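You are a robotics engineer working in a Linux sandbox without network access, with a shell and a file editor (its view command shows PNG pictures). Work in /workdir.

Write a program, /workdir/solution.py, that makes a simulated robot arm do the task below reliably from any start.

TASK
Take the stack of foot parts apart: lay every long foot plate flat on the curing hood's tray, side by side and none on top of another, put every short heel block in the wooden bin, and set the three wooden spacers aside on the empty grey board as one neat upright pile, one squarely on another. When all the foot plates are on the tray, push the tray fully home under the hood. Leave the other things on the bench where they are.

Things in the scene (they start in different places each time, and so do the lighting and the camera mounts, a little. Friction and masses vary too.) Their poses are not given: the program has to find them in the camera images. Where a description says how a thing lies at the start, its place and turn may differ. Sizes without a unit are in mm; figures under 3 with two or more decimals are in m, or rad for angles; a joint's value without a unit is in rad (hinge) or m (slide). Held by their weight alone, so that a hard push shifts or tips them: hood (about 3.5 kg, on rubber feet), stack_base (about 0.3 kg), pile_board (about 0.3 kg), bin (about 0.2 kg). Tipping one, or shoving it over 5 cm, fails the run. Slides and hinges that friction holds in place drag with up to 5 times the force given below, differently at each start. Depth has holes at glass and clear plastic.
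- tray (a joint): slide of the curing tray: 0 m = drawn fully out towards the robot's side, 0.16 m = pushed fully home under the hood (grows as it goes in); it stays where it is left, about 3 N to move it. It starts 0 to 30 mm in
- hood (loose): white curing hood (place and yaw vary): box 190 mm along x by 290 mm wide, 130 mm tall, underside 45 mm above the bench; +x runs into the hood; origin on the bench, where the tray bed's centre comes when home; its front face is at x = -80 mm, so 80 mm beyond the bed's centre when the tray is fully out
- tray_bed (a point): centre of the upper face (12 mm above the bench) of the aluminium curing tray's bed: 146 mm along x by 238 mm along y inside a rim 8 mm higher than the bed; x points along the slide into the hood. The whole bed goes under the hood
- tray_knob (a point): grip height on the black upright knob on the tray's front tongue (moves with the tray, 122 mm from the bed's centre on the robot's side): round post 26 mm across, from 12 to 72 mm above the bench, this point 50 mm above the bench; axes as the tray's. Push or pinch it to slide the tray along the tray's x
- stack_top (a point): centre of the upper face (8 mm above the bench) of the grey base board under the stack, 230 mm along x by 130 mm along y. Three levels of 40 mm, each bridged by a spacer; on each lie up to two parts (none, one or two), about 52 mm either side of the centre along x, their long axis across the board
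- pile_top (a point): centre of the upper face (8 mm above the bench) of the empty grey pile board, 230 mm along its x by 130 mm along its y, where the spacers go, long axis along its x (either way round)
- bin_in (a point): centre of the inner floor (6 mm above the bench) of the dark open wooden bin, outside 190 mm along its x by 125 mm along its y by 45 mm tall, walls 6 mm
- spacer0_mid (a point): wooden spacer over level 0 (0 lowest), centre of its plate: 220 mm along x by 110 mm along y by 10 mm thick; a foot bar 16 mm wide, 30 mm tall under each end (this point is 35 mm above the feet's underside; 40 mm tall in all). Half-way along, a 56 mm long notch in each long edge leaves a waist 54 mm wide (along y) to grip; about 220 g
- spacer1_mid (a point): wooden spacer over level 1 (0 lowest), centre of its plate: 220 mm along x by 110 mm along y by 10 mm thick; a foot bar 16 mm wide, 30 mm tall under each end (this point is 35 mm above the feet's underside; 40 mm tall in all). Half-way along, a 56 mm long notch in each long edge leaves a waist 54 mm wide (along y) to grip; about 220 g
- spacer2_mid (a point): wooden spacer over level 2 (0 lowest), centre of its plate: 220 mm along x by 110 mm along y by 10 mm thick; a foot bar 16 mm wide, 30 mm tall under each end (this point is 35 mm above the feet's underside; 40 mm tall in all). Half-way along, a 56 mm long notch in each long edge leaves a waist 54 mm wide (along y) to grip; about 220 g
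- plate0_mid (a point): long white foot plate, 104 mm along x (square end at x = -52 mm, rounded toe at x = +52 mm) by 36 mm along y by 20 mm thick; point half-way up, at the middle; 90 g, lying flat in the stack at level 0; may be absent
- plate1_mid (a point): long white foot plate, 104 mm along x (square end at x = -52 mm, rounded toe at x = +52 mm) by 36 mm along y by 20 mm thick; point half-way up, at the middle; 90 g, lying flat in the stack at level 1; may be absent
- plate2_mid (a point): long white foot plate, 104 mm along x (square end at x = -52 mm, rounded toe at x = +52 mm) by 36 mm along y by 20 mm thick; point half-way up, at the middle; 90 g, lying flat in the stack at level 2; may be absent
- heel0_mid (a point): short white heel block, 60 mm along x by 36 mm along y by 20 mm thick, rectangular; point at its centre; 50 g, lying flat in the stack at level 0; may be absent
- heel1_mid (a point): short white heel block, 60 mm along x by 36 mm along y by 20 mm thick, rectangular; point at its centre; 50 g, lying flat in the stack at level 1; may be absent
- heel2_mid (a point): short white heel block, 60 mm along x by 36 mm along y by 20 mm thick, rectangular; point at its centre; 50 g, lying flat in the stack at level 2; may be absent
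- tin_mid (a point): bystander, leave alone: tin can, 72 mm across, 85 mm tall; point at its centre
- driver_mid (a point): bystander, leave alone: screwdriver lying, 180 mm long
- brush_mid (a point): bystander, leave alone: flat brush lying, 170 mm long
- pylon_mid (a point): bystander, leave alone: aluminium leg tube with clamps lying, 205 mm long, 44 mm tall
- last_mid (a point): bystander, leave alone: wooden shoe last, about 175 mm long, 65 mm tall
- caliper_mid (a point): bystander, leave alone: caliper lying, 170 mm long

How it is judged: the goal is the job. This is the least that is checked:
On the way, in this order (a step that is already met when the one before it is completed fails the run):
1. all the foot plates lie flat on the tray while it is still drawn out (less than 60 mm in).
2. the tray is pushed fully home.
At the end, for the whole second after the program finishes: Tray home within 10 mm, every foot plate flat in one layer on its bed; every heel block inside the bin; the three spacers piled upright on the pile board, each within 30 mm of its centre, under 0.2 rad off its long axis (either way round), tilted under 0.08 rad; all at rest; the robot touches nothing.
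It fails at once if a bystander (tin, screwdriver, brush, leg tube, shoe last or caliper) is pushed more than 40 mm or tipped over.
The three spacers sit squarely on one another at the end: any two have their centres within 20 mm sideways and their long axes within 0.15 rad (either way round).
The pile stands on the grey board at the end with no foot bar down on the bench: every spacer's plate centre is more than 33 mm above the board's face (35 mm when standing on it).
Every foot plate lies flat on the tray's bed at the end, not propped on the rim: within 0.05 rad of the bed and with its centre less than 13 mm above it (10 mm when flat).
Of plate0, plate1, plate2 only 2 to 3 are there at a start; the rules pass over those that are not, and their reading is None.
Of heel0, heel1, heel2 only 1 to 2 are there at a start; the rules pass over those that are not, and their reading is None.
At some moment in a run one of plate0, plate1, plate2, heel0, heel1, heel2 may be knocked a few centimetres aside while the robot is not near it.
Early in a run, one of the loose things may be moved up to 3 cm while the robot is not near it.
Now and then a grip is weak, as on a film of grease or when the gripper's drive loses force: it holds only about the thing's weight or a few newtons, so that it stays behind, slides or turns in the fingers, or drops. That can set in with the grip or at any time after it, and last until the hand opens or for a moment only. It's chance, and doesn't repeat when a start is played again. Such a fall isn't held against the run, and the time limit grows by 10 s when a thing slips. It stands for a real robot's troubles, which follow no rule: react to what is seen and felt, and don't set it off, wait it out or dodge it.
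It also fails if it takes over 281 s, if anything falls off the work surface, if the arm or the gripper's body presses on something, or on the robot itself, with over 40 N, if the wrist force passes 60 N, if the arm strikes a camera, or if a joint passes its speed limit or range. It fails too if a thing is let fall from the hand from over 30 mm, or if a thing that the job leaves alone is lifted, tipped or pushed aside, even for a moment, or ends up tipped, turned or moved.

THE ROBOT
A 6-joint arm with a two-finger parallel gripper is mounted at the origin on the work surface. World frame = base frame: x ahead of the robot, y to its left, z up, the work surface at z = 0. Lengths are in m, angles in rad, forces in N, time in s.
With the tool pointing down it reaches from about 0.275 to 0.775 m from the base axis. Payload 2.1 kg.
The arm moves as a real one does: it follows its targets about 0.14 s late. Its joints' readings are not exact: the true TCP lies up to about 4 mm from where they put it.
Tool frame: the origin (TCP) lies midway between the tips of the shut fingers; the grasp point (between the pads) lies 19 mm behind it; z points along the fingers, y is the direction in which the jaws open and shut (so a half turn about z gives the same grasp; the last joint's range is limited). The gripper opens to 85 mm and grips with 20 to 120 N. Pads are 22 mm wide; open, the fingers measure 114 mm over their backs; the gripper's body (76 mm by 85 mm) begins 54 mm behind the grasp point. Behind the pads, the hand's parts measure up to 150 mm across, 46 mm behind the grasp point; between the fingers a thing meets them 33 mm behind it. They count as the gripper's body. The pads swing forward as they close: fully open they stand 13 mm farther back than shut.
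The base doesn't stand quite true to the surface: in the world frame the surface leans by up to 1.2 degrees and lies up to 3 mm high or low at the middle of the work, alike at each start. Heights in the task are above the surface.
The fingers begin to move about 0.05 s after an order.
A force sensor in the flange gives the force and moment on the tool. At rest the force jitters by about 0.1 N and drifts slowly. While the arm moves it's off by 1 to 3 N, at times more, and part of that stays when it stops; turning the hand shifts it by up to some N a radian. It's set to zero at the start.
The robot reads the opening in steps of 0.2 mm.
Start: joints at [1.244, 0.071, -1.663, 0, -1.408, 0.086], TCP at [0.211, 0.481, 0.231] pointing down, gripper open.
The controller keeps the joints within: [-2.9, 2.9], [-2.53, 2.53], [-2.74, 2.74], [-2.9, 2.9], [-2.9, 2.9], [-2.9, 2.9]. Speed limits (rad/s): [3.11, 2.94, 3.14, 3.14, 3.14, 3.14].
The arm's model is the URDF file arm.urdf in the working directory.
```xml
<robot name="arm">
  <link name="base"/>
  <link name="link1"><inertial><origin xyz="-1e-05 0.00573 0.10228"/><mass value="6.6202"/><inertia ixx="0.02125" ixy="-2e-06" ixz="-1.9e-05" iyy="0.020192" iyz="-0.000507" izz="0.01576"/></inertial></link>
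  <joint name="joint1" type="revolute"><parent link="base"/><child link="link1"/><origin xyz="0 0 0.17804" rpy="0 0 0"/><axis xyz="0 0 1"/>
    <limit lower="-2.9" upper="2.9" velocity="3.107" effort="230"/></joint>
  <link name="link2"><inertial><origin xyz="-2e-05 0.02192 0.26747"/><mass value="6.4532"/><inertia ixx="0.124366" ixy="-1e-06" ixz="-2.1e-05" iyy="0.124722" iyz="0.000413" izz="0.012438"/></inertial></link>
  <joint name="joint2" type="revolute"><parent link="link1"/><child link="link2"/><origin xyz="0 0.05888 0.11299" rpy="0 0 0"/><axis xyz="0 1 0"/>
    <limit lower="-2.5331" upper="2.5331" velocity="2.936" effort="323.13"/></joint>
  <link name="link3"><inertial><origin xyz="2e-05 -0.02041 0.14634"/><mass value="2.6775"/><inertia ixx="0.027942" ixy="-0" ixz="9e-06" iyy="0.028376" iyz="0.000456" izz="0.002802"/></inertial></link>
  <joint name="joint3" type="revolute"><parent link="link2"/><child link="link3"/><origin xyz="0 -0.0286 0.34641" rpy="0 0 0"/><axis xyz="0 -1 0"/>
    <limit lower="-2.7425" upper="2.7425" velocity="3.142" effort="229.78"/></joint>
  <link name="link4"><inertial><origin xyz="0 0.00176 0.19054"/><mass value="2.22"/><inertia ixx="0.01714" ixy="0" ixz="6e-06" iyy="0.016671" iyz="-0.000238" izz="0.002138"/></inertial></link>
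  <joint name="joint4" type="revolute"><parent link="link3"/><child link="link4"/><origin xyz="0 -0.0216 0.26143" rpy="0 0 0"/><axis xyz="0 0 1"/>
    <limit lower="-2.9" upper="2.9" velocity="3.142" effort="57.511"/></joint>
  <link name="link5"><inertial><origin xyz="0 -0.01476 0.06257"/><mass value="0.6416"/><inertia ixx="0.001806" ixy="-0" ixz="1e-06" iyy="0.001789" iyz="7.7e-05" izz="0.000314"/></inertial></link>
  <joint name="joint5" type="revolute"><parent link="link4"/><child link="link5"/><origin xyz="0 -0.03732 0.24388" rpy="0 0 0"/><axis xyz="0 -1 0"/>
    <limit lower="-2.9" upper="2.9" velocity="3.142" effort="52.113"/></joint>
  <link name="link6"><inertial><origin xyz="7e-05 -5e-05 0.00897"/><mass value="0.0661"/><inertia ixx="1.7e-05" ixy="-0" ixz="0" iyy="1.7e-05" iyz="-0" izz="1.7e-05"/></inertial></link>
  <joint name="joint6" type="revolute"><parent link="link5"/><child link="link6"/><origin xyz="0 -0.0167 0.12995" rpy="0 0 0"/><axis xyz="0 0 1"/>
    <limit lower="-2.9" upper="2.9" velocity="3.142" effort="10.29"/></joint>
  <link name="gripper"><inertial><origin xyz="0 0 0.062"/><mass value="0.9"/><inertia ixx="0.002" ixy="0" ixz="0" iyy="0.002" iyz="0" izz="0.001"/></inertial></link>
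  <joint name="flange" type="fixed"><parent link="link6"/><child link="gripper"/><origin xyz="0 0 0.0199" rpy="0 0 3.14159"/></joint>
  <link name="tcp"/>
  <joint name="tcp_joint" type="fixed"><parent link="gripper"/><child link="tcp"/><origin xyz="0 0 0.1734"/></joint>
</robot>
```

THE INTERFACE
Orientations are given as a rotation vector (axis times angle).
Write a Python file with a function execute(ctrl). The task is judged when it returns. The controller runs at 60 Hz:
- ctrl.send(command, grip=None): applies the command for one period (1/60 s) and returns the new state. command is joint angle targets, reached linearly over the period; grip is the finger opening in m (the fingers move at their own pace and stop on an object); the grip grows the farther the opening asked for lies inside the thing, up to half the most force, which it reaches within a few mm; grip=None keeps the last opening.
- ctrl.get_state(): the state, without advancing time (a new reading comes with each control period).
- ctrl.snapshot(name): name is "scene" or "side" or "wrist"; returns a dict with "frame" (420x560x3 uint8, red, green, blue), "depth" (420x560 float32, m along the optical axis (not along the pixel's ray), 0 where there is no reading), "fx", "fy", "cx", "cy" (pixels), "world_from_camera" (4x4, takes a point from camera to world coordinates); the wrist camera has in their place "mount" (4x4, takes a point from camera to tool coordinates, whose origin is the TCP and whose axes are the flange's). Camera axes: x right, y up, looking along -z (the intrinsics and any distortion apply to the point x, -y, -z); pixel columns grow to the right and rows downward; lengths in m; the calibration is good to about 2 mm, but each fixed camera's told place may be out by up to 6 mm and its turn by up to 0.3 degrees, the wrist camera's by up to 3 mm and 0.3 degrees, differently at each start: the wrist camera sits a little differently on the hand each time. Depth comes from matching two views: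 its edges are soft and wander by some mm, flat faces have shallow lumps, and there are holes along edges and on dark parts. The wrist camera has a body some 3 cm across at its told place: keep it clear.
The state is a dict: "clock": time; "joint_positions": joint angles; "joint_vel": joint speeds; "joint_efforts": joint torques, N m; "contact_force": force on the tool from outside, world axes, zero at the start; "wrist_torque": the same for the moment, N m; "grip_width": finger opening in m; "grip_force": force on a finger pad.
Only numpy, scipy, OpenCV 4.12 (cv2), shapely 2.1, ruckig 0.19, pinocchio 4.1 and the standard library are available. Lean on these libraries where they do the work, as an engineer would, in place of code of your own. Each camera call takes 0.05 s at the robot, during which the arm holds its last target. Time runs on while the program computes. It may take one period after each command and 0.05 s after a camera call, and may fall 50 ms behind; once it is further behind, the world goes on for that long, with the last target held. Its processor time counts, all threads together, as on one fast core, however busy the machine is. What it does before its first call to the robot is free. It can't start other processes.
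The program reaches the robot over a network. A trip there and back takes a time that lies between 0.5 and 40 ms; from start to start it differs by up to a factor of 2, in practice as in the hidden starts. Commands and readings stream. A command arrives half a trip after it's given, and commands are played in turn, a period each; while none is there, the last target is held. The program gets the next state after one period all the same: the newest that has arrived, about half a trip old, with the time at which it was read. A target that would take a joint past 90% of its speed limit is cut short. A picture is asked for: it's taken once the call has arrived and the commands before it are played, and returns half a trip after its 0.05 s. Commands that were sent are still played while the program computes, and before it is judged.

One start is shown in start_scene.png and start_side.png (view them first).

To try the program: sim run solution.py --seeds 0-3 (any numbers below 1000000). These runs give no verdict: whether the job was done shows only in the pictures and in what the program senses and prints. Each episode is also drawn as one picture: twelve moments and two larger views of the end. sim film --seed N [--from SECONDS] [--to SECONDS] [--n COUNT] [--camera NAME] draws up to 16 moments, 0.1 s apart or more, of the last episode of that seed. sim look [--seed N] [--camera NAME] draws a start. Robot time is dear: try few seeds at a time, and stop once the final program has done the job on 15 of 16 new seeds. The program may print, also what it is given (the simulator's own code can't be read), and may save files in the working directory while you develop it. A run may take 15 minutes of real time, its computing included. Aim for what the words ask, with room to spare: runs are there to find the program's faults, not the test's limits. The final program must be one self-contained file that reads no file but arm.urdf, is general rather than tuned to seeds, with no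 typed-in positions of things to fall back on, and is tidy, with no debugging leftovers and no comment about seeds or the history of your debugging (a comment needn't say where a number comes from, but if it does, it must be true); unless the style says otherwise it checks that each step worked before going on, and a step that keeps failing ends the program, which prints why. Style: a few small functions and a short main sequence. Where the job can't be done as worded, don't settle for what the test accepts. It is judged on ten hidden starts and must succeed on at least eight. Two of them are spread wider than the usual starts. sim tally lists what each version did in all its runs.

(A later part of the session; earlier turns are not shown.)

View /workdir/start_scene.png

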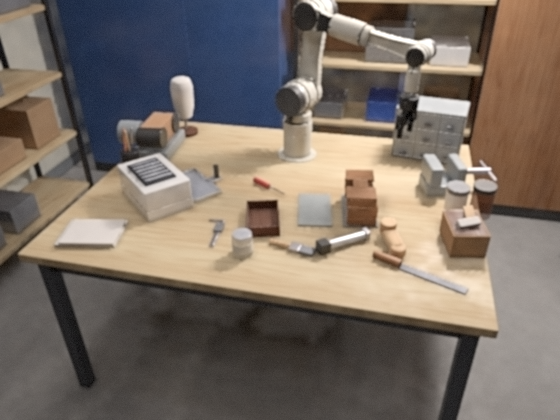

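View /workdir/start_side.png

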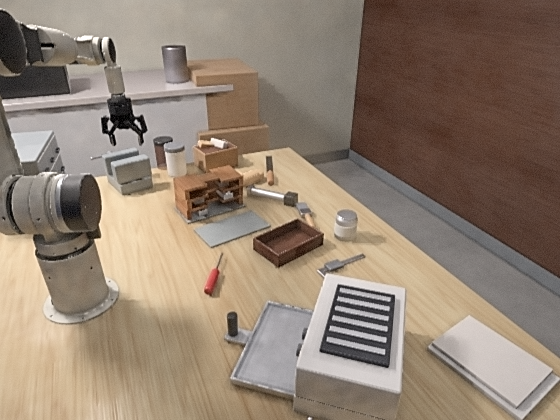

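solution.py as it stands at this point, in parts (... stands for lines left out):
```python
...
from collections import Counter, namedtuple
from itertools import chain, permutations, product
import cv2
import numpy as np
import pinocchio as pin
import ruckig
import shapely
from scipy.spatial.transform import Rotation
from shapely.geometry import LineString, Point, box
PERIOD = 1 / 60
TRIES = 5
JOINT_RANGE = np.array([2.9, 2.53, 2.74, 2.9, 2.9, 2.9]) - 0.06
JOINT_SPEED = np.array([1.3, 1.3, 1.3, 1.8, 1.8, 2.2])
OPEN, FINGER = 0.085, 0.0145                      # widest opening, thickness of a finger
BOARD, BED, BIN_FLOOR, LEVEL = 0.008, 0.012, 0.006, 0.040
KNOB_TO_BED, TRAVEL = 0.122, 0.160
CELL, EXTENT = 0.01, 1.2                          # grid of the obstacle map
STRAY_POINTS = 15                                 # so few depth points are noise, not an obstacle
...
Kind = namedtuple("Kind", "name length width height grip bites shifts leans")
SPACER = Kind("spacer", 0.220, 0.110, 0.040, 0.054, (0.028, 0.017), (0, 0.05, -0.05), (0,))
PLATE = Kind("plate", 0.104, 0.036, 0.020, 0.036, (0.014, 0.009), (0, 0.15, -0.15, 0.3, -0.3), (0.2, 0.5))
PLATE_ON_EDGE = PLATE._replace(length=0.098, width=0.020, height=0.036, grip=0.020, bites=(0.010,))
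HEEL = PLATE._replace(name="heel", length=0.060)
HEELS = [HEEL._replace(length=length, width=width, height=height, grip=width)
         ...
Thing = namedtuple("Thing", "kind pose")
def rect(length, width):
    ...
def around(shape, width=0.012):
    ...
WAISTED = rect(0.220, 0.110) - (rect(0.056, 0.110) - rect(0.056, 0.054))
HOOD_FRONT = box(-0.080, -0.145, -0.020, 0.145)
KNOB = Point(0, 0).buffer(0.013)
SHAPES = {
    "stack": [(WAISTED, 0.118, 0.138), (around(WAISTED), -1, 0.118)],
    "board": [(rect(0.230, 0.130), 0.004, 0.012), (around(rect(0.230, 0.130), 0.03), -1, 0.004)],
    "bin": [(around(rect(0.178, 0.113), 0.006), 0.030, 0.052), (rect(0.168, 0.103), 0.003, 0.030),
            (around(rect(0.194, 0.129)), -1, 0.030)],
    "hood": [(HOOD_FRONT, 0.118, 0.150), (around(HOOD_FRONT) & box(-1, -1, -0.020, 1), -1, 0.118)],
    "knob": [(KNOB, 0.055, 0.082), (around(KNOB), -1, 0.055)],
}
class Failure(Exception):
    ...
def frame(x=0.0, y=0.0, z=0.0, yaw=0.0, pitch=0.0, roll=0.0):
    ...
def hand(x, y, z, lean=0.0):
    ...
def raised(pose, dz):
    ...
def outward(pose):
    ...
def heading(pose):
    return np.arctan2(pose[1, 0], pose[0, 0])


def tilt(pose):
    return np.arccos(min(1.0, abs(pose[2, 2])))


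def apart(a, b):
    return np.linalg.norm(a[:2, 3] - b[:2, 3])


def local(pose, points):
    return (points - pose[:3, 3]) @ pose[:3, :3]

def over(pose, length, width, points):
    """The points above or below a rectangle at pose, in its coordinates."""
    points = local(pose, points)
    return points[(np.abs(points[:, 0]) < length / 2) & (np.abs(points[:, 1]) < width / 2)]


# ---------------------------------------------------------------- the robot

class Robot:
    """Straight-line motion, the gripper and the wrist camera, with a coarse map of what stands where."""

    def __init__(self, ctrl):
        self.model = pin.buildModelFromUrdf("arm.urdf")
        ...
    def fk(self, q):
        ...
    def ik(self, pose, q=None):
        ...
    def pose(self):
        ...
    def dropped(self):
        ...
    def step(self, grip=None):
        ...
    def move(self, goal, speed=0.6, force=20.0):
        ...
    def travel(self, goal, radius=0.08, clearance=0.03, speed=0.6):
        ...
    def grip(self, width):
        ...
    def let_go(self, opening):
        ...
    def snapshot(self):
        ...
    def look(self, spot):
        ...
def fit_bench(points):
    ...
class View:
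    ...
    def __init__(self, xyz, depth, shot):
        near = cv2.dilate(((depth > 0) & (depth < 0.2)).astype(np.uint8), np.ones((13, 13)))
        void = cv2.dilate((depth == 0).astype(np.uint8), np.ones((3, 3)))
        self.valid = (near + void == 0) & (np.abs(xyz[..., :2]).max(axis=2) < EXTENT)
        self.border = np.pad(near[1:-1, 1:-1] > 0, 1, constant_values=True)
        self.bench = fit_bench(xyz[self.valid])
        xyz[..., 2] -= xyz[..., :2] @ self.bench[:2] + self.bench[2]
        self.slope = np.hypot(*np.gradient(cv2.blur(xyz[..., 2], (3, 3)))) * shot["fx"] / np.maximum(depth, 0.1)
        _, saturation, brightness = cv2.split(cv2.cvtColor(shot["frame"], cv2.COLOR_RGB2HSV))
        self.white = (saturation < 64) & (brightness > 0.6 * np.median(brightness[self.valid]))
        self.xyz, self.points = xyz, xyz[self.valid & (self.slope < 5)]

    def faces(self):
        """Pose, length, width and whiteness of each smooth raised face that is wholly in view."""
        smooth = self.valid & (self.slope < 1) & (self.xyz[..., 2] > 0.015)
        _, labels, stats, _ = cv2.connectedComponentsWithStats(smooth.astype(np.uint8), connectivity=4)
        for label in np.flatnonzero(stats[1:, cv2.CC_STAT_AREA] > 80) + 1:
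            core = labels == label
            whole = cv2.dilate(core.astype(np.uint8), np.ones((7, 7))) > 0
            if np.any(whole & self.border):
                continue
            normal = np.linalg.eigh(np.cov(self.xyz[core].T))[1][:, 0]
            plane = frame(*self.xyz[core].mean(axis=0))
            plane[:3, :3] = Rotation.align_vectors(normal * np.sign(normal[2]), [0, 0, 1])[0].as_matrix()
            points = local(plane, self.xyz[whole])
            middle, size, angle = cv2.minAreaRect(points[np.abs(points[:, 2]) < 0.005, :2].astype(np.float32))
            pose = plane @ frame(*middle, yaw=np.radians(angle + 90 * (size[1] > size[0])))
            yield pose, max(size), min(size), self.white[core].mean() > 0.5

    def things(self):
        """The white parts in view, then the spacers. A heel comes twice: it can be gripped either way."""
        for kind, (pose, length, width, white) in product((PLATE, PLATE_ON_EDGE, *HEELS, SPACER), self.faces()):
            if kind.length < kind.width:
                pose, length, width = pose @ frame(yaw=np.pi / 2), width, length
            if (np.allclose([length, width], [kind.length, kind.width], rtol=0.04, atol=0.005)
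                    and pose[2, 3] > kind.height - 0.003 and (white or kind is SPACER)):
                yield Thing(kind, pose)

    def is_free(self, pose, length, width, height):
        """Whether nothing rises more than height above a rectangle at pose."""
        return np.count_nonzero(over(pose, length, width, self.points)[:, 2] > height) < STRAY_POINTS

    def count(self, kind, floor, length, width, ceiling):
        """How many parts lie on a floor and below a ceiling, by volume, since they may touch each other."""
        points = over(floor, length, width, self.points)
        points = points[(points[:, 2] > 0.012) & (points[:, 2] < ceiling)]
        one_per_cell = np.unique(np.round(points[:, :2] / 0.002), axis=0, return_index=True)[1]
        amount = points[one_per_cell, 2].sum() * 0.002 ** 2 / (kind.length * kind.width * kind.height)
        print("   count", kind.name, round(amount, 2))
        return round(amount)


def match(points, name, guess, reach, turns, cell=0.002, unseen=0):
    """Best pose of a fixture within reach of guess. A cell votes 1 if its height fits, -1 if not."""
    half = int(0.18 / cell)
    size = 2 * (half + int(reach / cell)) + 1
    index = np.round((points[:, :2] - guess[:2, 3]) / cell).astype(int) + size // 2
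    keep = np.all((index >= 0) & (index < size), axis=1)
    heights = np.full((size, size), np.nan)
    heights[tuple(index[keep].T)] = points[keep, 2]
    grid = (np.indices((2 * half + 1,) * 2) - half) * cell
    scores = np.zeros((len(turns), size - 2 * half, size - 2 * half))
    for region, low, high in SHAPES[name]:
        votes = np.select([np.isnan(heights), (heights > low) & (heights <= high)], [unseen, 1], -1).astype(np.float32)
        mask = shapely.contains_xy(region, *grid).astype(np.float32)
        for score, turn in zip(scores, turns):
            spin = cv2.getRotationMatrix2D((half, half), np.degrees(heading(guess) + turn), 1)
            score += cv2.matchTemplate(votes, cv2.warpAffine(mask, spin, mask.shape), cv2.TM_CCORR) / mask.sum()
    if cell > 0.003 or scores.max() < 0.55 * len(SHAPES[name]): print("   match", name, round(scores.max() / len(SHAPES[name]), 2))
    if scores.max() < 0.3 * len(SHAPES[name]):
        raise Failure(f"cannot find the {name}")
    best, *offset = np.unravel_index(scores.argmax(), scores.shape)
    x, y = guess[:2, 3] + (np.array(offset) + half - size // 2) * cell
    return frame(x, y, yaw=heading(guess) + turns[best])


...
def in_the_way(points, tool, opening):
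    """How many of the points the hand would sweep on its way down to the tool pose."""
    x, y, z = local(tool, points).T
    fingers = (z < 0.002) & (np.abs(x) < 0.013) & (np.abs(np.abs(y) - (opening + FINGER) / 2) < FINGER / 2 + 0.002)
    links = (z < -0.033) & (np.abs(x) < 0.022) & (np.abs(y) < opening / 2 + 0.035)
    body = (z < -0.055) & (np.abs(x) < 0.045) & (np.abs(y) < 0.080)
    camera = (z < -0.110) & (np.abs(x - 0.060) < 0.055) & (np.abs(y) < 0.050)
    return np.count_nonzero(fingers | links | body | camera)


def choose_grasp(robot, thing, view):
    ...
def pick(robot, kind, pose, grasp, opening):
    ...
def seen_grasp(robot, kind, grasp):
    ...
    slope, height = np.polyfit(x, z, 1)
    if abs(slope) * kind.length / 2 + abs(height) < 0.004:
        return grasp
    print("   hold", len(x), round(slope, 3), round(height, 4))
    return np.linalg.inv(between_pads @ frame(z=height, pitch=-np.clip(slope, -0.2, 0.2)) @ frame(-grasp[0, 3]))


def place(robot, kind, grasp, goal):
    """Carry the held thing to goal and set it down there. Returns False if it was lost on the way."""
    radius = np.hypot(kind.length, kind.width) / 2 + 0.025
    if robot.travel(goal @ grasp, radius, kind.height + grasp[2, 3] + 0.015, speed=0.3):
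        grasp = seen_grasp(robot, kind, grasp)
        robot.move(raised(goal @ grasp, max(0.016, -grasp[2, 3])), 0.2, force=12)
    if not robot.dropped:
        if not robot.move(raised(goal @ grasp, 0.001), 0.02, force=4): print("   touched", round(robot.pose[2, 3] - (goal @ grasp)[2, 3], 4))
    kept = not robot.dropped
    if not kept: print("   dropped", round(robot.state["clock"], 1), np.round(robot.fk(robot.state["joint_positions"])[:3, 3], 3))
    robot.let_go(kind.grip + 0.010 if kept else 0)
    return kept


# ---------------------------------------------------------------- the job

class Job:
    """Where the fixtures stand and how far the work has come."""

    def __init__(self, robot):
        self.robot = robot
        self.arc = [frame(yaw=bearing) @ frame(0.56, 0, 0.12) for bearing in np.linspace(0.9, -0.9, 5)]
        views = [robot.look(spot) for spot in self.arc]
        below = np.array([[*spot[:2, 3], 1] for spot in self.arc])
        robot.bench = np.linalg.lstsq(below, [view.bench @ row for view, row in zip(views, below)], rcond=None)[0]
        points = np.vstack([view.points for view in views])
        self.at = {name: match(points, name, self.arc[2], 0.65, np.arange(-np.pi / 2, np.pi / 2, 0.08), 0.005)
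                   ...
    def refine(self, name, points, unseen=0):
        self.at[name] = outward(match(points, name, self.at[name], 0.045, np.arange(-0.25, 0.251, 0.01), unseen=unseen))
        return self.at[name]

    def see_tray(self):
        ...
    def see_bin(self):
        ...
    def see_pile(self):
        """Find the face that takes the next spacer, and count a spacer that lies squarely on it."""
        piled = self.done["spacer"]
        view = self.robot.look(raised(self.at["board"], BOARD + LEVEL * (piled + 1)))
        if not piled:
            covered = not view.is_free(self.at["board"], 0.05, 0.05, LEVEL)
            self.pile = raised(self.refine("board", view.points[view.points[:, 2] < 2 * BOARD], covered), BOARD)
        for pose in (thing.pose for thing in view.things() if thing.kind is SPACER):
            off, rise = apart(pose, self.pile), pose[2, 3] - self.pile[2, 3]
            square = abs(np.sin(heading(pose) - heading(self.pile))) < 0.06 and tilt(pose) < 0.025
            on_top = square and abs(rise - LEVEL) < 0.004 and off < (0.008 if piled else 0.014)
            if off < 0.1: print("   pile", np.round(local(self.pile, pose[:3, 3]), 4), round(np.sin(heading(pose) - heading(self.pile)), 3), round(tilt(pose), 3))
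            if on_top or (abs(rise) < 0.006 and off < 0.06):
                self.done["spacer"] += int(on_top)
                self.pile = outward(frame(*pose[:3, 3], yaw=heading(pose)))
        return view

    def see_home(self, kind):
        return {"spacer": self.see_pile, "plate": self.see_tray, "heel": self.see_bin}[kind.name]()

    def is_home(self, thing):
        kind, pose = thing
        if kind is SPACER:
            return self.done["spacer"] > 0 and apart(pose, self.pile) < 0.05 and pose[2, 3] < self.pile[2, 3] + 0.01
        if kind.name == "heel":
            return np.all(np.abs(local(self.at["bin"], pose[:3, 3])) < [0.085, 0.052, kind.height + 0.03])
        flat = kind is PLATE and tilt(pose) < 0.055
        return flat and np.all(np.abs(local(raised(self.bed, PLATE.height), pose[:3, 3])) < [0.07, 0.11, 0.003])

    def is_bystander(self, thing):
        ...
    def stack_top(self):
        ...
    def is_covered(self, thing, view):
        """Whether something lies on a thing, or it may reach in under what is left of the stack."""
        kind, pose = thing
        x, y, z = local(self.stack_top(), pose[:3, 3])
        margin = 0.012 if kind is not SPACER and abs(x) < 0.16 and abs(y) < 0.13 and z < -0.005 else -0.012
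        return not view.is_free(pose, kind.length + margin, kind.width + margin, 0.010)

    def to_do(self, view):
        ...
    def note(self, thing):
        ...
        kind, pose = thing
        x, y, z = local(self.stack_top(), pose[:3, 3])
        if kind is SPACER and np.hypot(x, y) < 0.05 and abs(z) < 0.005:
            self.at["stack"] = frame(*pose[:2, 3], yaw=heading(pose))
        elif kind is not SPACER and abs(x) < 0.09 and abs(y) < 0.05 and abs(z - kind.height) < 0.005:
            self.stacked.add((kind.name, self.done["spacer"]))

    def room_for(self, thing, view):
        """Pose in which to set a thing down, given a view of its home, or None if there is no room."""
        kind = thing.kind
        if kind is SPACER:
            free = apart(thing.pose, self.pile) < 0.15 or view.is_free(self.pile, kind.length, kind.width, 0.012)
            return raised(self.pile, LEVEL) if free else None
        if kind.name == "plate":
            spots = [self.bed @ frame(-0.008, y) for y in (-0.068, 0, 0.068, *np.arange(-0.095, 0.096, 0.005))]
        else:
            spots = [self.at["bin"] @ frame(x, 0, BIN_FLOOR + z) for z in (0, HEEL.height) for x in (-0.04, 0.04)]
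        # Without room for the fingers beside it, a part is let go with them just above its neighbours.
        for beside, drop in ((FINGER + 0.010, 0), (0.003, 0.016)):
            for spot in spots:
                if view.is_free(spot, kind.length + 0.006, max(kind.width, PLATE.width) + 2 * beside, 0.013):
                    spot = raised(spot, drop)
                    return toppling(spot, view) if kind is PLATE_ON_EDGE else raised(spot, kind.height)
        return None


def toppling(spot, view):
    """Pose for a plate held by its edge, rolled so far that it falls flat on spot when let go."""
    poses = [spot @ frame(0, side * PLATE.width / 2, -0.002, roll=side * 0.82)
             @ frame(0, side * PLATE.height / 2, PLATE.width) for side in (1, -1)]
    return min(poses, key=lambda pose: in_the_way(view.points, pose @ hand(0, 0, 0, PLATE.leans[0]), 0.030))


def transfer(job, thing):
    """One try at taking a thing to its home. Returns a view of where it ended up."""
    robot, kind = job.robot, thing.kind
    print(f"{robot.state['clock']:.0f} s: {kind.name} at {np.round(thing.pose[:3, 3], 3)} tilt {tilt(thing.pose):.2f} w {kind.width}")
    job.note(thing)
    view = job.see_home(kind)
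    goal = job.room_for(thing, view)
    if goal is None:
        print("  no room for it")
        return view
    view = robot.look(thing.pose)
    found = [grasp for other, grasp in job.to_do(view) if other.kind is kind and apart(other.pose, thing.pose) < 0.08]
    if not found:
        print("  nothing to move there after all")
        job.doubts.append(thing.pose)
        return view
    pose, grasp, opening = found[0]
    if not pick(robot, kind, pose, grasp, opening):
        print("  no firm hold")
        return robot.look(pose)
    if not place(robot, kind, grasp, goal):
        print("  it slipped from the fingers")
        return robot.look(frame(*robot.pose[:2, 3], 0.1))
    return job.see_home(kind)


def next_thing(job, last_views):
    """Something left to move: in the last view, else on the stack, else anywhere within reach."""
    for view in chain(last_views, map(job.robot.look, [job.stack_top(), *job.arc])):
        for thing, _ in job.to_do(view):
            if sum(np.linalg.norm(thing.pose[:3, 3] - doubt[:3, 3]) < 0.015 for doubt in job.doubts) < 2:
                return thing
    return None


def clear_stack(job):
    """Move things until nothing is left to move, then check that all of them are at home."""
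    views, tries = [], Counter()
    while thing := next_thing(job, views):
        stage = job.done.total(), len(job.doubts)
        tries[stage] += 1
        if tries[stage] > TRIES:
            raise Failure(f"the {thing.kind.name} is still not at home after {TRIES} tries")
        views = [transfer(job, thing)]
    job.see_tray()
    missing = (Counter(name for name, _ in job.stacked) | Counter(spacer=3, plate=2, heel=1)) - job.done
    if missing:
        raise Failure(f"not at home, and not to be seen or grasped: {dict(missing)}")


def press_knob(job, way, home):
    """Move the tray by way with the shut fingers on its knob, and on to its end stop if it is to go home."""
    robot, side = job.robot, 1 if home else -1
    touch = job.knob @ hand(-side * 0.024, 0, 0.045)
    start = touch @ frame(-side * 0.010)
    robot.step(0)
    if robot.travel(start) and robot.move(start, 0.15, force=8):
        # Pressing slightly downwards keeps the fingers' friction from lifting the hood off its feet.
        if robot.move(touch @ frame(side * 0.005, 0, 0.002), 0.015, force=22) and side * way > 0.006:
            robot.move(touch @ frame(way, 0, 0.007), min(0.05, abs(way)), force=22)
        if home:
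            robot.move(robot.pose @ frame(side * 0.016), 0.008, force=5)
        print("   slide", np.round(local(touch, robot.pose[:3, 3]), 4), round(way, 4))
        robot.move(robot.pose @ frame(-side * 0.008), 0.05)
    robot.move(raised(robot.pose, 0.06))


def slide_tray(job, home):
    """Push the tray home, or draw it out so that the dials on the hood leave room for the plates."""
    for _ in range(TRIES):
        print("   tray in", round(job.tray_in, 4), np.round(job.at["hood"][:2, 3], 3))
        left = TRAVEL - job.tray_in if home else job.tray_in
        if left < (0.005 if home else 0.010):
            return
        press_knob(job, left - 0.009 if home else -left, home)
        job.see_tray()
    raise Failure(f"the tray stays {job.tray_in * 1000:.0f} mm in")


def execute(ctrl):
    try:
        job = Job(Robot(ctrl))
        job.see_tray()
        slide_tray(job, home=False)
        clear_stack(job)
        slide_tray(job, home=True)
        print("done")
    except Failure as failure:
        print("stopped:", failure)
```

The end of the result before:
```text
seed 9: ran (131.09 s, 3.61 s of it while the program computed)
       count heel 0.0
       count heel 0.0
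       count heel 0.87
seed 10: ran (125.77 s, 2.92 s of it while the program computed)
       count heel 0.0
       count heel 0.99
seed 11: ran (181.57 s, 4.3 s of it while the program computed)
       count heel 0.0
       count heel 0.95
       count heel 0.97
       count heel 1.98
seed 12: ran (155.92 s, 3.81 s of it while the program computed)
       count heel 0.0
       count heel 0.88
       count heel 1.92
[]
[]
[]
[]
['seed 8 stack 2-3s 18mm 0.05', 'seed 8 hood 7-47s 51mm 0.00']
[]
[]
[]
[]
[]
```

```bash
cd /workdir; sim film --seed 8 --from 6 --to 36 --n 16 --camera side; cp $(ls -t pics/part* | head -1) m2.png
```

View /workdir/m2.png

```text
picture: /workdir/pics/part_4_8.png
```

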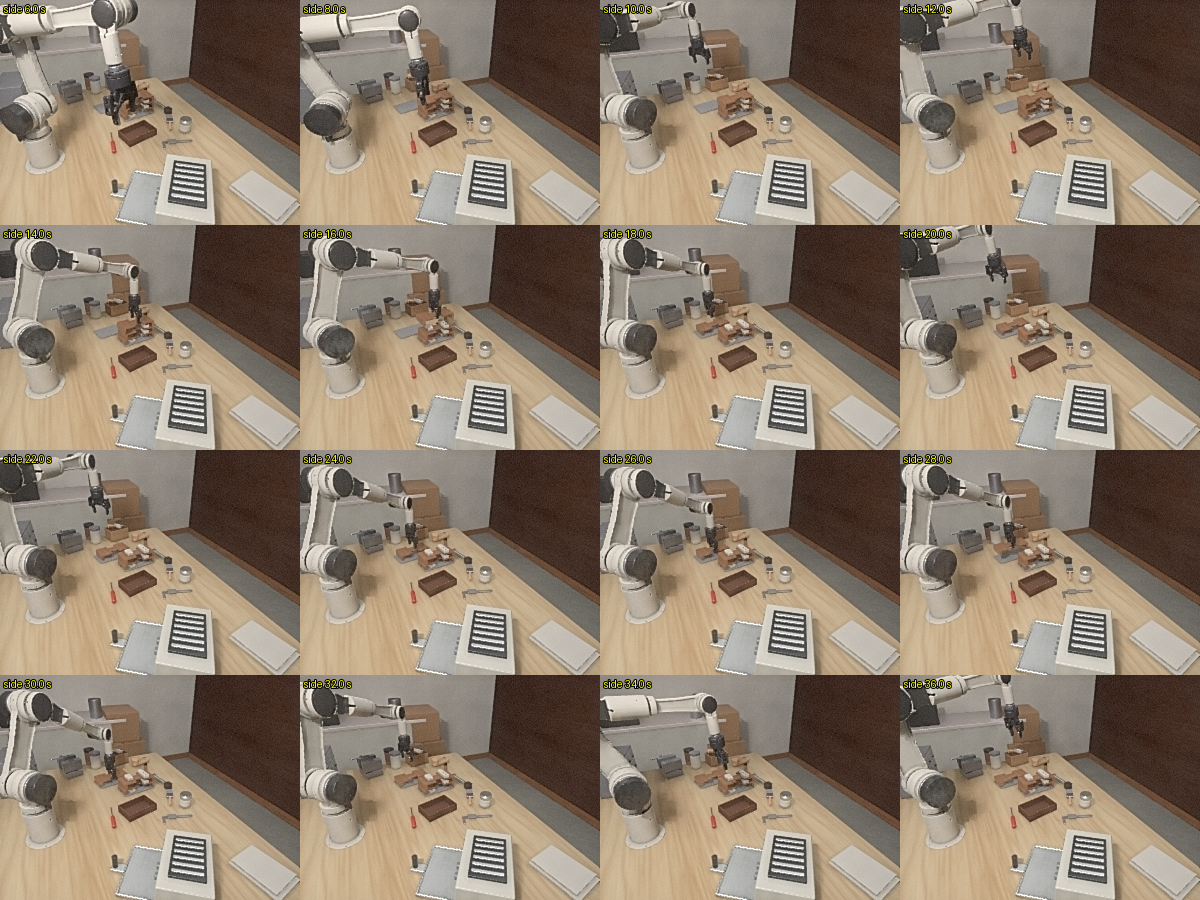

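```bash
cd /workdir; cp solution.py dev/v3.py; python3 - <<'E'
import re
s=open('solution.py').read()
def rep(a,b):
    global s
    assert s.count(a)==1,(a,s.count(a)); s=s.replace(a,b)
def block(a,b,new):
    global s
    i=s.index(a); j=s.index(b,i); s=s[:i]+new+s[j:]
block('def over(','# ---------------------------------------------------------------- the robot','''def within(pose, length, width, points):
    """Which points lie above or below a rectangle at pose."""
    return np.all(np.abs(local(pose, points)[:, :2]) < [length / 2, width / 2], axis=1)


def over(pose, length, width, points):
    """The points above or below a rectangle at pose, in its coordinates."""
    return local(pose, points[within(pose, length, width, points)])


def is_free(pose, length, width, points, height):
    """Whether nothing rises more than height above a rectangle at pose."""
    return np.count_nonzero(over(pose, length, width, points)[:, 2] > height) < STRAY_POINTS


''')
rep('cv2.cvtColor(shot["frame"], cv2','cv2.cvtColor(cv2.blur(shot["frame"], (3, 3)), cv2')
block('    def faces(self)','        _, labels','''    def faces(self, region):
        """Pose, length and width of each smooth raised face in a region of the picture, if wholly in view."""
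        smooth = region & self.valid & (self.slope < 1) & (self.xyz[..., 2] > 0.015)
''')
rep("yield pose, max(size), min(size), self.white[core].mean() > 0.5","yield pose, max(size), min(size)")
block('    def things(self)','def match(','''    def things(self):
        """The white parts in view, then the spacers. A heel comes twice: it can be gripped either way."""
        for kinds, region in (((PLATE, PLATE_ON_EDGE, *HEELS), self.white), ((SPACER,), self.valid)):
            for kind, (pose, length, width) in product(kinds, self.faces(region)):
                if kind.length < kind.width:
                    pose, length, width = pose @ frame(yaw=np.pi / 2), width, length
                fits = np.allclose([length, width], [kind.length, kind.width], rtol=0.04, atol=0.005)
                if fits and pose[2, 3] > kind.height - 0.003:
                    yield Thing(kind, pose)

    def count(self, kind, floor, length, width, ceiling):
        """How many parts lie on a floor and below a ceiling: by volume, since they may touch each other."""
        points = over(floor, length, width, self.points)
        points = points[(points[:, 2] > 0.012) & (points[:, 2] < ceiling)]
        one_per_cell = np.unique(np.round(points[:, :2] / 0.002), axis=0, return_index=True)[1]
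        volume = points[one_per_cell, 2].sum() * 0.002 ** 2
        return int(volume / (kind.length * kind.width * kind.height) + 0.7)     # soft edges hide some of it


''')
block('    links = (z <','    camera = (z','''    links = (np.abs(x) < 0.024) & (((z < -0.033) & (np.abs(y) < opening / 2 + 0.035))
                                   | ((z < -0.048) & (np.abs(y) < 0.078)))
    body = (z < -0.066) & (np.abs(x) < 0.044) & (np.abs(y) < 0.050)
''')
block('def place(','# ---------------------------------------------------------------- the job','''def place(robot, kind, grasp, goal):
    """Carry the held thing to goal and set it down there. Returns False if it was lost on the way."""
    radius = np.hypot(kind.length, kind.width) / 2 + 0.025
    if robot.travel(goal @ grasp, radius, clearance=kind.height + 0.005, speed=0.3):
        grasp = seen_grasp(robot, kind, grasp)
        robot.move(raised(goal @ grasp, max(0.016, -grasp[2, 3])), 0.2, force=12)
    for _ in range(2):                            # a touch well above the goal may be the sensor's noise
        if not robot.dropped and robot.pose[2, 3] > (goal @ grasp)[2, 3] + 0.008:
            robot.move(raised(goal @ grasp, 0.001), 0.02, force=4)
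    kept = not robot.dropped
    robot.let_go(kind.grip + 0.010 if kept else 0)
    return kept


def toppling(spot, points):
    """Pose for a plate held on edge, rolled so far that it falls flat on spot when let go."""
    poses = [spot @ frame(0, side * PLATE.width / 2, -0.002, roll=side * 0.82)
             @ frame(0, side * PLATE.height / 2, PLATE.width) for side in (1, -1)]
    return min(poses, key=lambda pose: in_the_way(points, pose @ hand(0, 0, 0, PLATE.leans[0]), 0.030))


''')
rep('''        self.at[name] = outward(match(points, name, self.at[name], 0.045, np.arange(-0.25, 0.251, 0.01), unseen=unseen))
''','''        turns = np.arange(-0.25, 0.251, 0.01)
        self.at[name] = outward(match(points, name, self.at[name], 0.06, turns, unseen=unseen))
''')
rep('not view.is_free(self.at["board"], 0.05, 0.05, LEVEL)','not is_free(self.at["board"], 0.05, 0.05, view.points, LEVEL)')
rep('''            self.pile = raised(self.refine("board", view.points[view.points[:, 2] < 2 * BOARD], covered), BOARD)
''','''            low = view.points[view.points[:, 2] < 2 * BOARD]
            self.pile = raised(self.refine("board", low, unseen=int(covered)), BOARD)
''')
rep('''            square = abs(np.sin(heading(pose) - heading(self.pile))) < 0.06 and''','''            square = askew(pose, self.pile) < 0.06 and''')
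rep('''def apart(''','''def askew(a, b):
    """The angle between two long axes, either way round."""
    return np.arcsin(abs(np.sin(heading(a) - heading(b))))


def apart(''')
rep('''        flat = kind is PLATE and tilt(pose) < 0.055
        return flat and''','''        neat = kind is PLATE and tilt(pose) < 0.055 and askew(pose, self.bed) < 0.3
        return neat and''')
rep("not view.is_free(pose, kind.length + margin, kind.width + margin, 0.010)","not is_free(pose, kind.length + margin, kind.width + margin, view.points, 0.010)")
block('    def room_for','def next_thing','''    def room_for(self, thing, view):
        """Pose in which to set a thing down, given a view of its home, or None if there is no room."""
        kind, pose = thing
        others = view.points[~within(pose, kind.length + 0.03, kind.width + 0.03, view.points)
                             | (np.abs(local(pose, view.points)[:, 2] + kind.height / 2) > kind.height)]
        if kind is SPACER:
            return raised(self.pile, LEVEL) if is_free(self.pile, kind.length, kind.width, others, 0.012) else None
        if kind.name == "plate":
            spots = [self.bed @ frame(-0.008, y) for y in (-0.068, 0, 0.068, *np.arange(-0.095, 0.096, 0.005))]
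        else:
            spots = [self.at["bin"] @ frame(x, 0, BIN_FLOOR + z) for z in (0, HEEL.height) for x in (-0.04, 0.04)]
        # Without room for the fingers beside it, a part is let go with them just above its neighbours.
        for (beside, drop), spot in product(((FINGER + 0.010, 0), (0.003, 0.016)), spots):
            if is_free(spot, kind.length + 0.006, max(kind.width, PLATE.width) + 2 * beside, others, 0.013):
                spot = raised(spot, drop)
                return toppling(spot, others) if kind is PLATE_ON_EDGE else raised(spot, kind.height)
        return None


def transfer(job, wanted):
    """One try at taking a thing to its home. Returns a view of where it ended up."""
    robot, name = job.robot, wanted.kind.name
    print(f"{robot.state['clock']:3.0f} s: {name} at {np.round(wanted.pose[:3, 3], 3)}")
    job.note(wanted)
    home = job.see_home(name)
    view = robot.look(wanted.pose)
    for thing, (pose, grasp, opening) in job.to_do(view):
        if thing.kind.name != name or apart(pose, wanted.pose) > 0.08:
            continue
        goal = job.room_for(thing, home)
        if goal is None:
            print("       no room for it")
            return home
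        if not pick(robot, thing.kind, pose, grasp, opening):
            print("       no firm hold")
            return robot.look(pose)
        if not place(robot, thing.kind, grasp, goal):
            print("       it slipped from the fingers")
            return robot.look(frame(*robot.pose[:2, 3], 0.1))
        return job.see_home(name)
    print("       nothing to move there after all")
    job.doubts.append(wanted.pose)
    return view


''')
rep("def see_home(self, kind):","def see_home(self, name):")
rep("self.see_bin}[kind.name]()","self.see_bin}[name]()")
rep('''    job.see_tray()
    missing''','''    job.see_bin()
    job.see_tray()
    missing''')
rep('''    if robot.travel(start) and robot.move(start, 0.15, force=8):
''','''    if robot.travel(start) and robot.move(raised(start, 0.035), 0.3) and robot.move(start, 0.03, force=8):
''')
rep('''        clear_stack(job)
''','''        clear_stack(job)
        print("at home:", dict(job.done))
''')
rep('print("done")','print(f"done: the tray is {job.tray_in * 1000:.0f} mm in")')
# debugging prints
s=re.sub(r'(?m)^ *(if [^\n]*: |else: )?print\((?:"   [a-z]|\{k:)[^\n]*\n','',s)
open('solution.py','w').write(s)
E
grep -n print solution.py; awk 'length>120' solution.py; wc -l solution.py; sed -n '/^def pick/,$p' solution.py
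```

```text
538:    print(f"{robot.state['clock']:3.0f} s: {name} at {np.round(wanted.pose[:3, 3], 3)}")
547:            print("       no room for it")
550:            print("       no firm hold")
553:            print("       it slipped from the fingers")
556:    print("       nothing to move there after all")
619:        print("at home:", dict(job.done))
621:        print(f"done: the tray is {job.tray_in * 1000:.0f} mm in")
623:        print("stopped:", failure)
623 solution.py
def pick(robot, kind, pose, grasp, opening):
    """Close the fingers on a thing. Returns whether they hold it firmly."""
    above = pose @ raised(grasp, 0.008 - grasp[2, 3])
    robot.step(opening)
    if robot.travel(above) and robot.move(above, 0.3) and robot.move(pose @ grasp, 0.03, force=8):
        robot.grip(0)
        if abs(robot.state["grip_width"] - kind.grip) < 0.005 and robot.state["grip_force"] > 10:
            robot.held_width = robot.state["grip_width"]
            return True
    robot.let_go(opening)
    return False


def seen_grasp(robot, kind, grasp):
    """The grasp as the camera now sees it: a weakly held thing slides and turns between the pads."""
    points, depth, _ = robot.snapshot()
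    between_pads = np.linalg.inv(grasp) @ frame(grasp[0, 3])
    strip = over(between_pads, min(0.03, kind.length / 3), kind.grip / 2, points[depth > 0])
    x, _, z = strip[np.abs(strip[:, 2] + 0.005) < 0.025].T
    if len(x) < 200:
        return grasp
    slope, height = np.polyfit(x, z, 1)
    if abs(slope) * kind.length / 2 + abs(height) < 0.004:
        return grasp
    return np.linalg.inv(between_pads @ frame(z=height, pitch=-np.clip(slope, -0.2, 0.2)) @ frame(-grasp[0, 3]))


def place(robot, kind, grasp, goal):
    """Carry the held thing to goal and set it down there. Returns False if it was lost on the way."""
    radius = np.hypot(kind.length, kind.width) / 2 + 0.025
    if robot.travel(goal @ grasp, radius, clearance=kind.height + 0.005, speed=0.3):
        grasp = seen_grasp(robot, kind, grasp)
        robot.move(raised(goal @ grasp, max(0.016, -grasp[2, 3])), 0.2, force=12)
    for _ in range(2):                            # a touch well above the goal may be the sensor's noise
        if not robot.dropped and robot.pose[2, 3] > (goal @ grasp)[2, 3] + 0.008:
            robot.move(raised(goal @ grasp, 0.001), 0.02, force=4)
    kept = not robot.dropped
    robot.let_go(kind.grip + 0.010 if kept else 0)
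    return kept


def toppling(spot, points):
    """Pose for a plate held on edge, rolled so far that it falls flat on spot when let go."""
    poses = [spot @ frame(0, side * PLATE.width / 2, -0.002, roll=side * 0.82)
             @ frame(0, side * PLATE.height / 2, PLATE.width) for side in (1, -1)]
    return min(poses, key=lambda pose: in_the_way(points, pose @ hand(0, 0, 0, PLATE.leans[0]), 0.030))


# ---------------------------------------------------------------- the job

class Job:
    """Where the fixtures stand and how far the work has come."""

    def __init__(self, robot):
        self.robot = robot
        self.arc = [frame(yaw=bearing) @ frame(0.56, 0, 0.12) for bearing in np.linspace(0.9, -0.9, 5)]
        views = [robot.look(spot) for spot in self.arc]
        below = np.array([[*spot[:2, 3], 1] for spot in self.arc])
        robot.bench = np.linalg.lstsq(below, [view.bench @ row for view, row in zip(views, below)], rcond=None)[0]
        points = np.vstack([view.points for view in views])
        self.at = {name: match(points, name, self.arc[2], 0.65, np.arange(-np.pi / 2, np.pi / 2, 0.08), 0.005)
                   for name in ("stack", "board", "bin", "hood")}
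        self.at_first = points[::4]
        self.done = Counter()                     # how many of each kind were last seen at home
        self.stacked = set()                      # kind and level of each part met in the stack
        self.doubts = []                          # places where a close look showed nothing to move
        self.pile = self.knob = self.bed = self.tray_in = None

    def refine(self, name, points, unseen=0):
        turns = np.arange(-0.25, 0.251, 0.01)
        self.at[name] = outward(match(points, name, self.at[name], 0.06, turns, unseen=unseen))
        return self.at[name]

    def see_tray(self):
        view = self.robot.look(self.at["hood"] @ frame(-TRAVEL, 0, 0.04))
        hood = self.refine("hood", view.points)
        self.knob = match(view.points, "knob", hood @ frame(-KNOB_TO_BED - TRAVEL / 2), 0.1, [0])
        self.bed = self.knob @ frame(KNOB_TO_BED, 0, BED)
        self.tray_in = TRAVEL + local(hood, self.bed[:3, 3])[0]
        self.done["plate"] = view.count(PLATE, self.bed, 0.146, 0.238, PLATE.height + 0.003)
        return view

    def see_bin(self):
        view = self.robot.look(self.at["bin"])
        floor = raised(self.refine("bin", view.points), BIN_FLOOR)
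        self.done["heel"] = view.count(HEEL, floor, 0.168, 0.103, HEEL.length + 0.005)
        return view

    def see_pile(self):
        """Find the face that takes the next spacer, and count a spacer that lies squarely on it."""
        piled = self.done["spacer"]
        view = self.robot.look(raised(self.at["board"], BOARD + LEVEL * (piled + 1)))
        if not piled:
            covered = not is_free(self.at["board"], 0.05, 0.05, view.points, LEVEL)
            low = view.points[view.points[:, 2] < 2 * BOARD]
            self.pile = raised(self.refine("board", low, unseen=int(covered)), BOARD)
        for pose in (thing.pose for thing in view.things() if thing.kind is SPACER):
            off, rise = apart(pose, self.pile), pose[2, 3] - self.pile[2, 3]
            square = askew(pose, self.pile) < 0.06 and tilt(pose) < 0.025
            on_top = square and abs(rise - LEVEL) < 0.004 and off < (0.008 if piled else 0.014)
            if on_top or (abs(rise) < 0.006 and off < 0.06):
                self.done["spacer"] += int(on_top)
                self.pile = outward(frame(*pose[:3, 3], yaw=heading(pose)))
        return view

    def see_home(self, name):
        return {"spacer": self.see_pile, "plate": self.see_tray, "heel": self.see_bin}[name]()

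    def is_home(self, thing):
        kind, pose = thing
        if kind is SPACER:
            return self.done["spacer"] > 0 and apart(pose, self.pile) < 0.05 and pose[2, 3] < self.pile[2, 3] + 0.01
        if kind.name == "heel":
            return np.all(np.abs(local(self.at["bin"], pose[:3, 3])) < [0.085, 0.052, kind.height + 0.03])
        neat = kind is PLATE and tilt(pose) < 0.055 and askew(pose, self.bed) < 0.3
        return neat and np.all(np.abs(local(raised(self.bed, PLATE.height), pose[:3, 3])) < [0.07, 0.11, 0.003])

    def is_bystander(self, thing):
        """The parts start hidden in the stack, so a face that lay open at the start is not one of them."""
        kind, pose = thing
        heights = over(pose, kind.length / 2, kind.width / 2, self.at_first)[:, 2]
        lay_open = np.count_nonzero(np.abs(heights) < 0.004) > len(heights) / 2
        return kind is not SPACER and (lay_open or apart(pose, self.knob) < 0.015)

    def stack_top(self):
        return raised(self.at["stack"], BOARD + LEVEL * (3 - self.done["spacer"]))

    def is_covered(self, thing, view):
        """Whether something lies on a thing, or it may reach in under what is left of the stack."""
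        kind, pose = thing
        x, y, z = local(self.stack_top(), pose[:3, 3])
        margin = 0.012 if kind is not SPACER and abs(x) < 0.16 and abs(y) < 0.13 and z < -0.005 else -0.012
        return not is_free(pose, kind.length + margin, kind.width + margin, view.points, 0.010)

    def to_do(self, view):
        """The things in view that have yet to be moved and can be, each with its grasp."""
        for thing in view.things():
            if not (self.is_home(thing) or self.is_bystander(thing) or self.is_covered(thing, view)):
                if grasp := choose_grasp(self.robot, thing, view):
                    yield thing, grasp

    def note(self, thing):
        """Keep track of where the stack stands and of the parts that it held."""
        kind, pose = thing
        x, y, z = local(self.stack_top(), pose[:3, 3])
        if kind is SPACER and np.hypot(x, y) < 0.05 and abs(z) < 0.005:
            self.at["stack"] = frame(*pose[:2, 3], yaw=heading(pose))
        elif kind is not SPACER and abs(x) < 0.09 and abs(y) < 0.05 and abs(z - kind.height) < 0.005:
            self.stacked.add((kind.name, self.done["spacer"]))

    def room_for(self, thing, view):
        """Pose in which to set a thing down, given a view of its home, or None if there is no room."""
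        kind, pose = thing
        others = view.points[~within(pose, kind.length + 0.03, kind.width + 0.03, view.points)
                             | (np.abs(local(pose, view.points)[:, 2] + kind.height / 2) > kind.height)]
        if kind is SPACER:
            return raised(self.pile, LEVEL) if is_free(self.pile, kind.length, kind.width, others, 0.012) else None
        if kind.name == "plate":
            spots = [self.bed @ frame(-0.008, y) for y in (-0.068, 0, 0.068, *np.arange(-0.095, 0.096, 0.005))]
        else:
            spots = [self.at["bin"] @ frame(x, 0, BIN_FLOOR + z) for z in (0, HEEL.height) for x in (-0.04, 0.04)]
        # Without room for the fingers beside it, a part is let go with them just above its neighbours.
        for (beside, drop), spot in product(((FINGER + 0.010, 0), (0.003, 0.016)), spots):
            if is_free(spot, kind.length + 0.006, max(kind.width, PLATE.width) + 2 * beside, others, 0.013):
                spot = raised(spot, drop)
                return toppling(spot, others) if kind is PLATE_ON_EDGE else raised(spot, kind.height)
        return None


def transfer(job, wanted):
    """One try at taking a thing to its home. Returns a view of where it ended up."""
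    robot, name = job.robot, wanted.kind.name
    print(f"{robot.state['clock']:3.0f} s: {name} at {np.round(wanted.pose[:3, 3], 3)}")
    job.note(wanted)
    home = job.see_home(name)
    view = robot.look(wanted.pose)
    for thing, (pose, grasp, opening) in job.to_do(view):
        if thing.kind.name != name or apart(pose, wanted.pose) > 0.08:
            continue
        goal = job.room_for(thing, home)
        if goal is None:
            print("       no room for it")
            return home
        if not pick(robot, thing.kind, pose, grasp, opening):
            print("       no firm hold")
            return robot.look(pose)
        if not place(robot, thing.kind, grasp, goal):
            print("       it slipped from the fingers")
            return robot.look(frame(*robot.pose[:2, 3], 0.1))
        return job.see_home(name)
    print("       nothing to move there after all")
    job.doubts.append(wanted.pose)
    return view


def next_thing(job, last_views):
    """Something left to move: in the last view, else on the stack, else anywhere within reach."""
    for view in chain(last_views, map(job.robot.look, [job.stack_top(), *job.arc])):
        for thing, _ in job.to_do(view):
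            if sum(np.linalg.norm(thing.pose[:3, 3] - doubt[:3, 3]) < 0.015 for doubt in job.doubts) < 2:
                return thing
    return None


def clear_stack(job):
    """Move things until nothing is left to move, then check that all of them are at home."""
    views, tries = [], Counter()
    while thing := next_thing(job, views):
        stage = job.done.total(), len(job.doubts)
        tries[stage] += 1
        if tries[stage] > TRIES:
            raise Failure(f"the {thing.kind.name} is still not at home after {TRIES} tries")
        views = [transfer(job, thing)]
    job.see_bin()
    job.see_tray()
    missing = (Counter(name for name, _ in job.stacked) | Counter(spacer=3, plate=2, heel=1)) - job.done
    if missing:
        raise Failure(f"not at home, and not to be seen or grasped: {dict(missing)}")


def press_knob(job, way, home):
    """Move the tray by way with the shut fingers on its knob, and on to its end stop if it is to go home."""
    robot, side = job.robot, 1 if home else -1
    touch = job.knob @ hand(-side * 0.024, 0, 0.045)
    start = touch @ frame(-side * 0.010)
    robot.step(0)
    if robot.travel(start) and robot.move(raised(start, 0.035), 0.3) and robot.move(start, 0.03, force=8):
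        # Pressing slightly downwards keeps the fingers' friction from lifting the hood off its feet.
        if robot.move(touch @ frame(side * 0.005, 0, 0.002), 0.015, force=22) and side * way > 0.006:
            robot.move(touch @ frame(way, 0, 0.007), min(0.05, abs(way)), force=22)
        if home:
            robot.move(robot.pose @ frame(side * 0.016), 0.008, force=5)
        robot.move(robot.pose @ frame(-side * 0.008), 0.05)
    robot.move(raised(robot.pose, 0.06))


def slide_tray(job, home):
    """Push the tray home, or draw it out so that the dials on the hood leave room for the plates."""
    for _ in range(TRIES):
        left = TRAVEL - job.tray_in if home else job.tray_in
        if left < (0.005 if home else 0.010):
            return
        press_knob(job, left - 0.009 if home else -left, home)
        job.see_tray()
    raise Failure(f"the tray stays {job.tray_in * 1000:.0f} mm in")


def execute(ctrl):
    try:
        job = Job(Robot(ctrl))
        job.see_tray()
        slide_tray(job, home=False)
        clear_stack(job)
        print("at home:", dict(job.done))
        slide_tray(job, home=True)
        print(f"done: the tray is {job.tray_in * 1000:.0f} mm in")
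    except Failure as failure:
        print("stopped:", failure)
```

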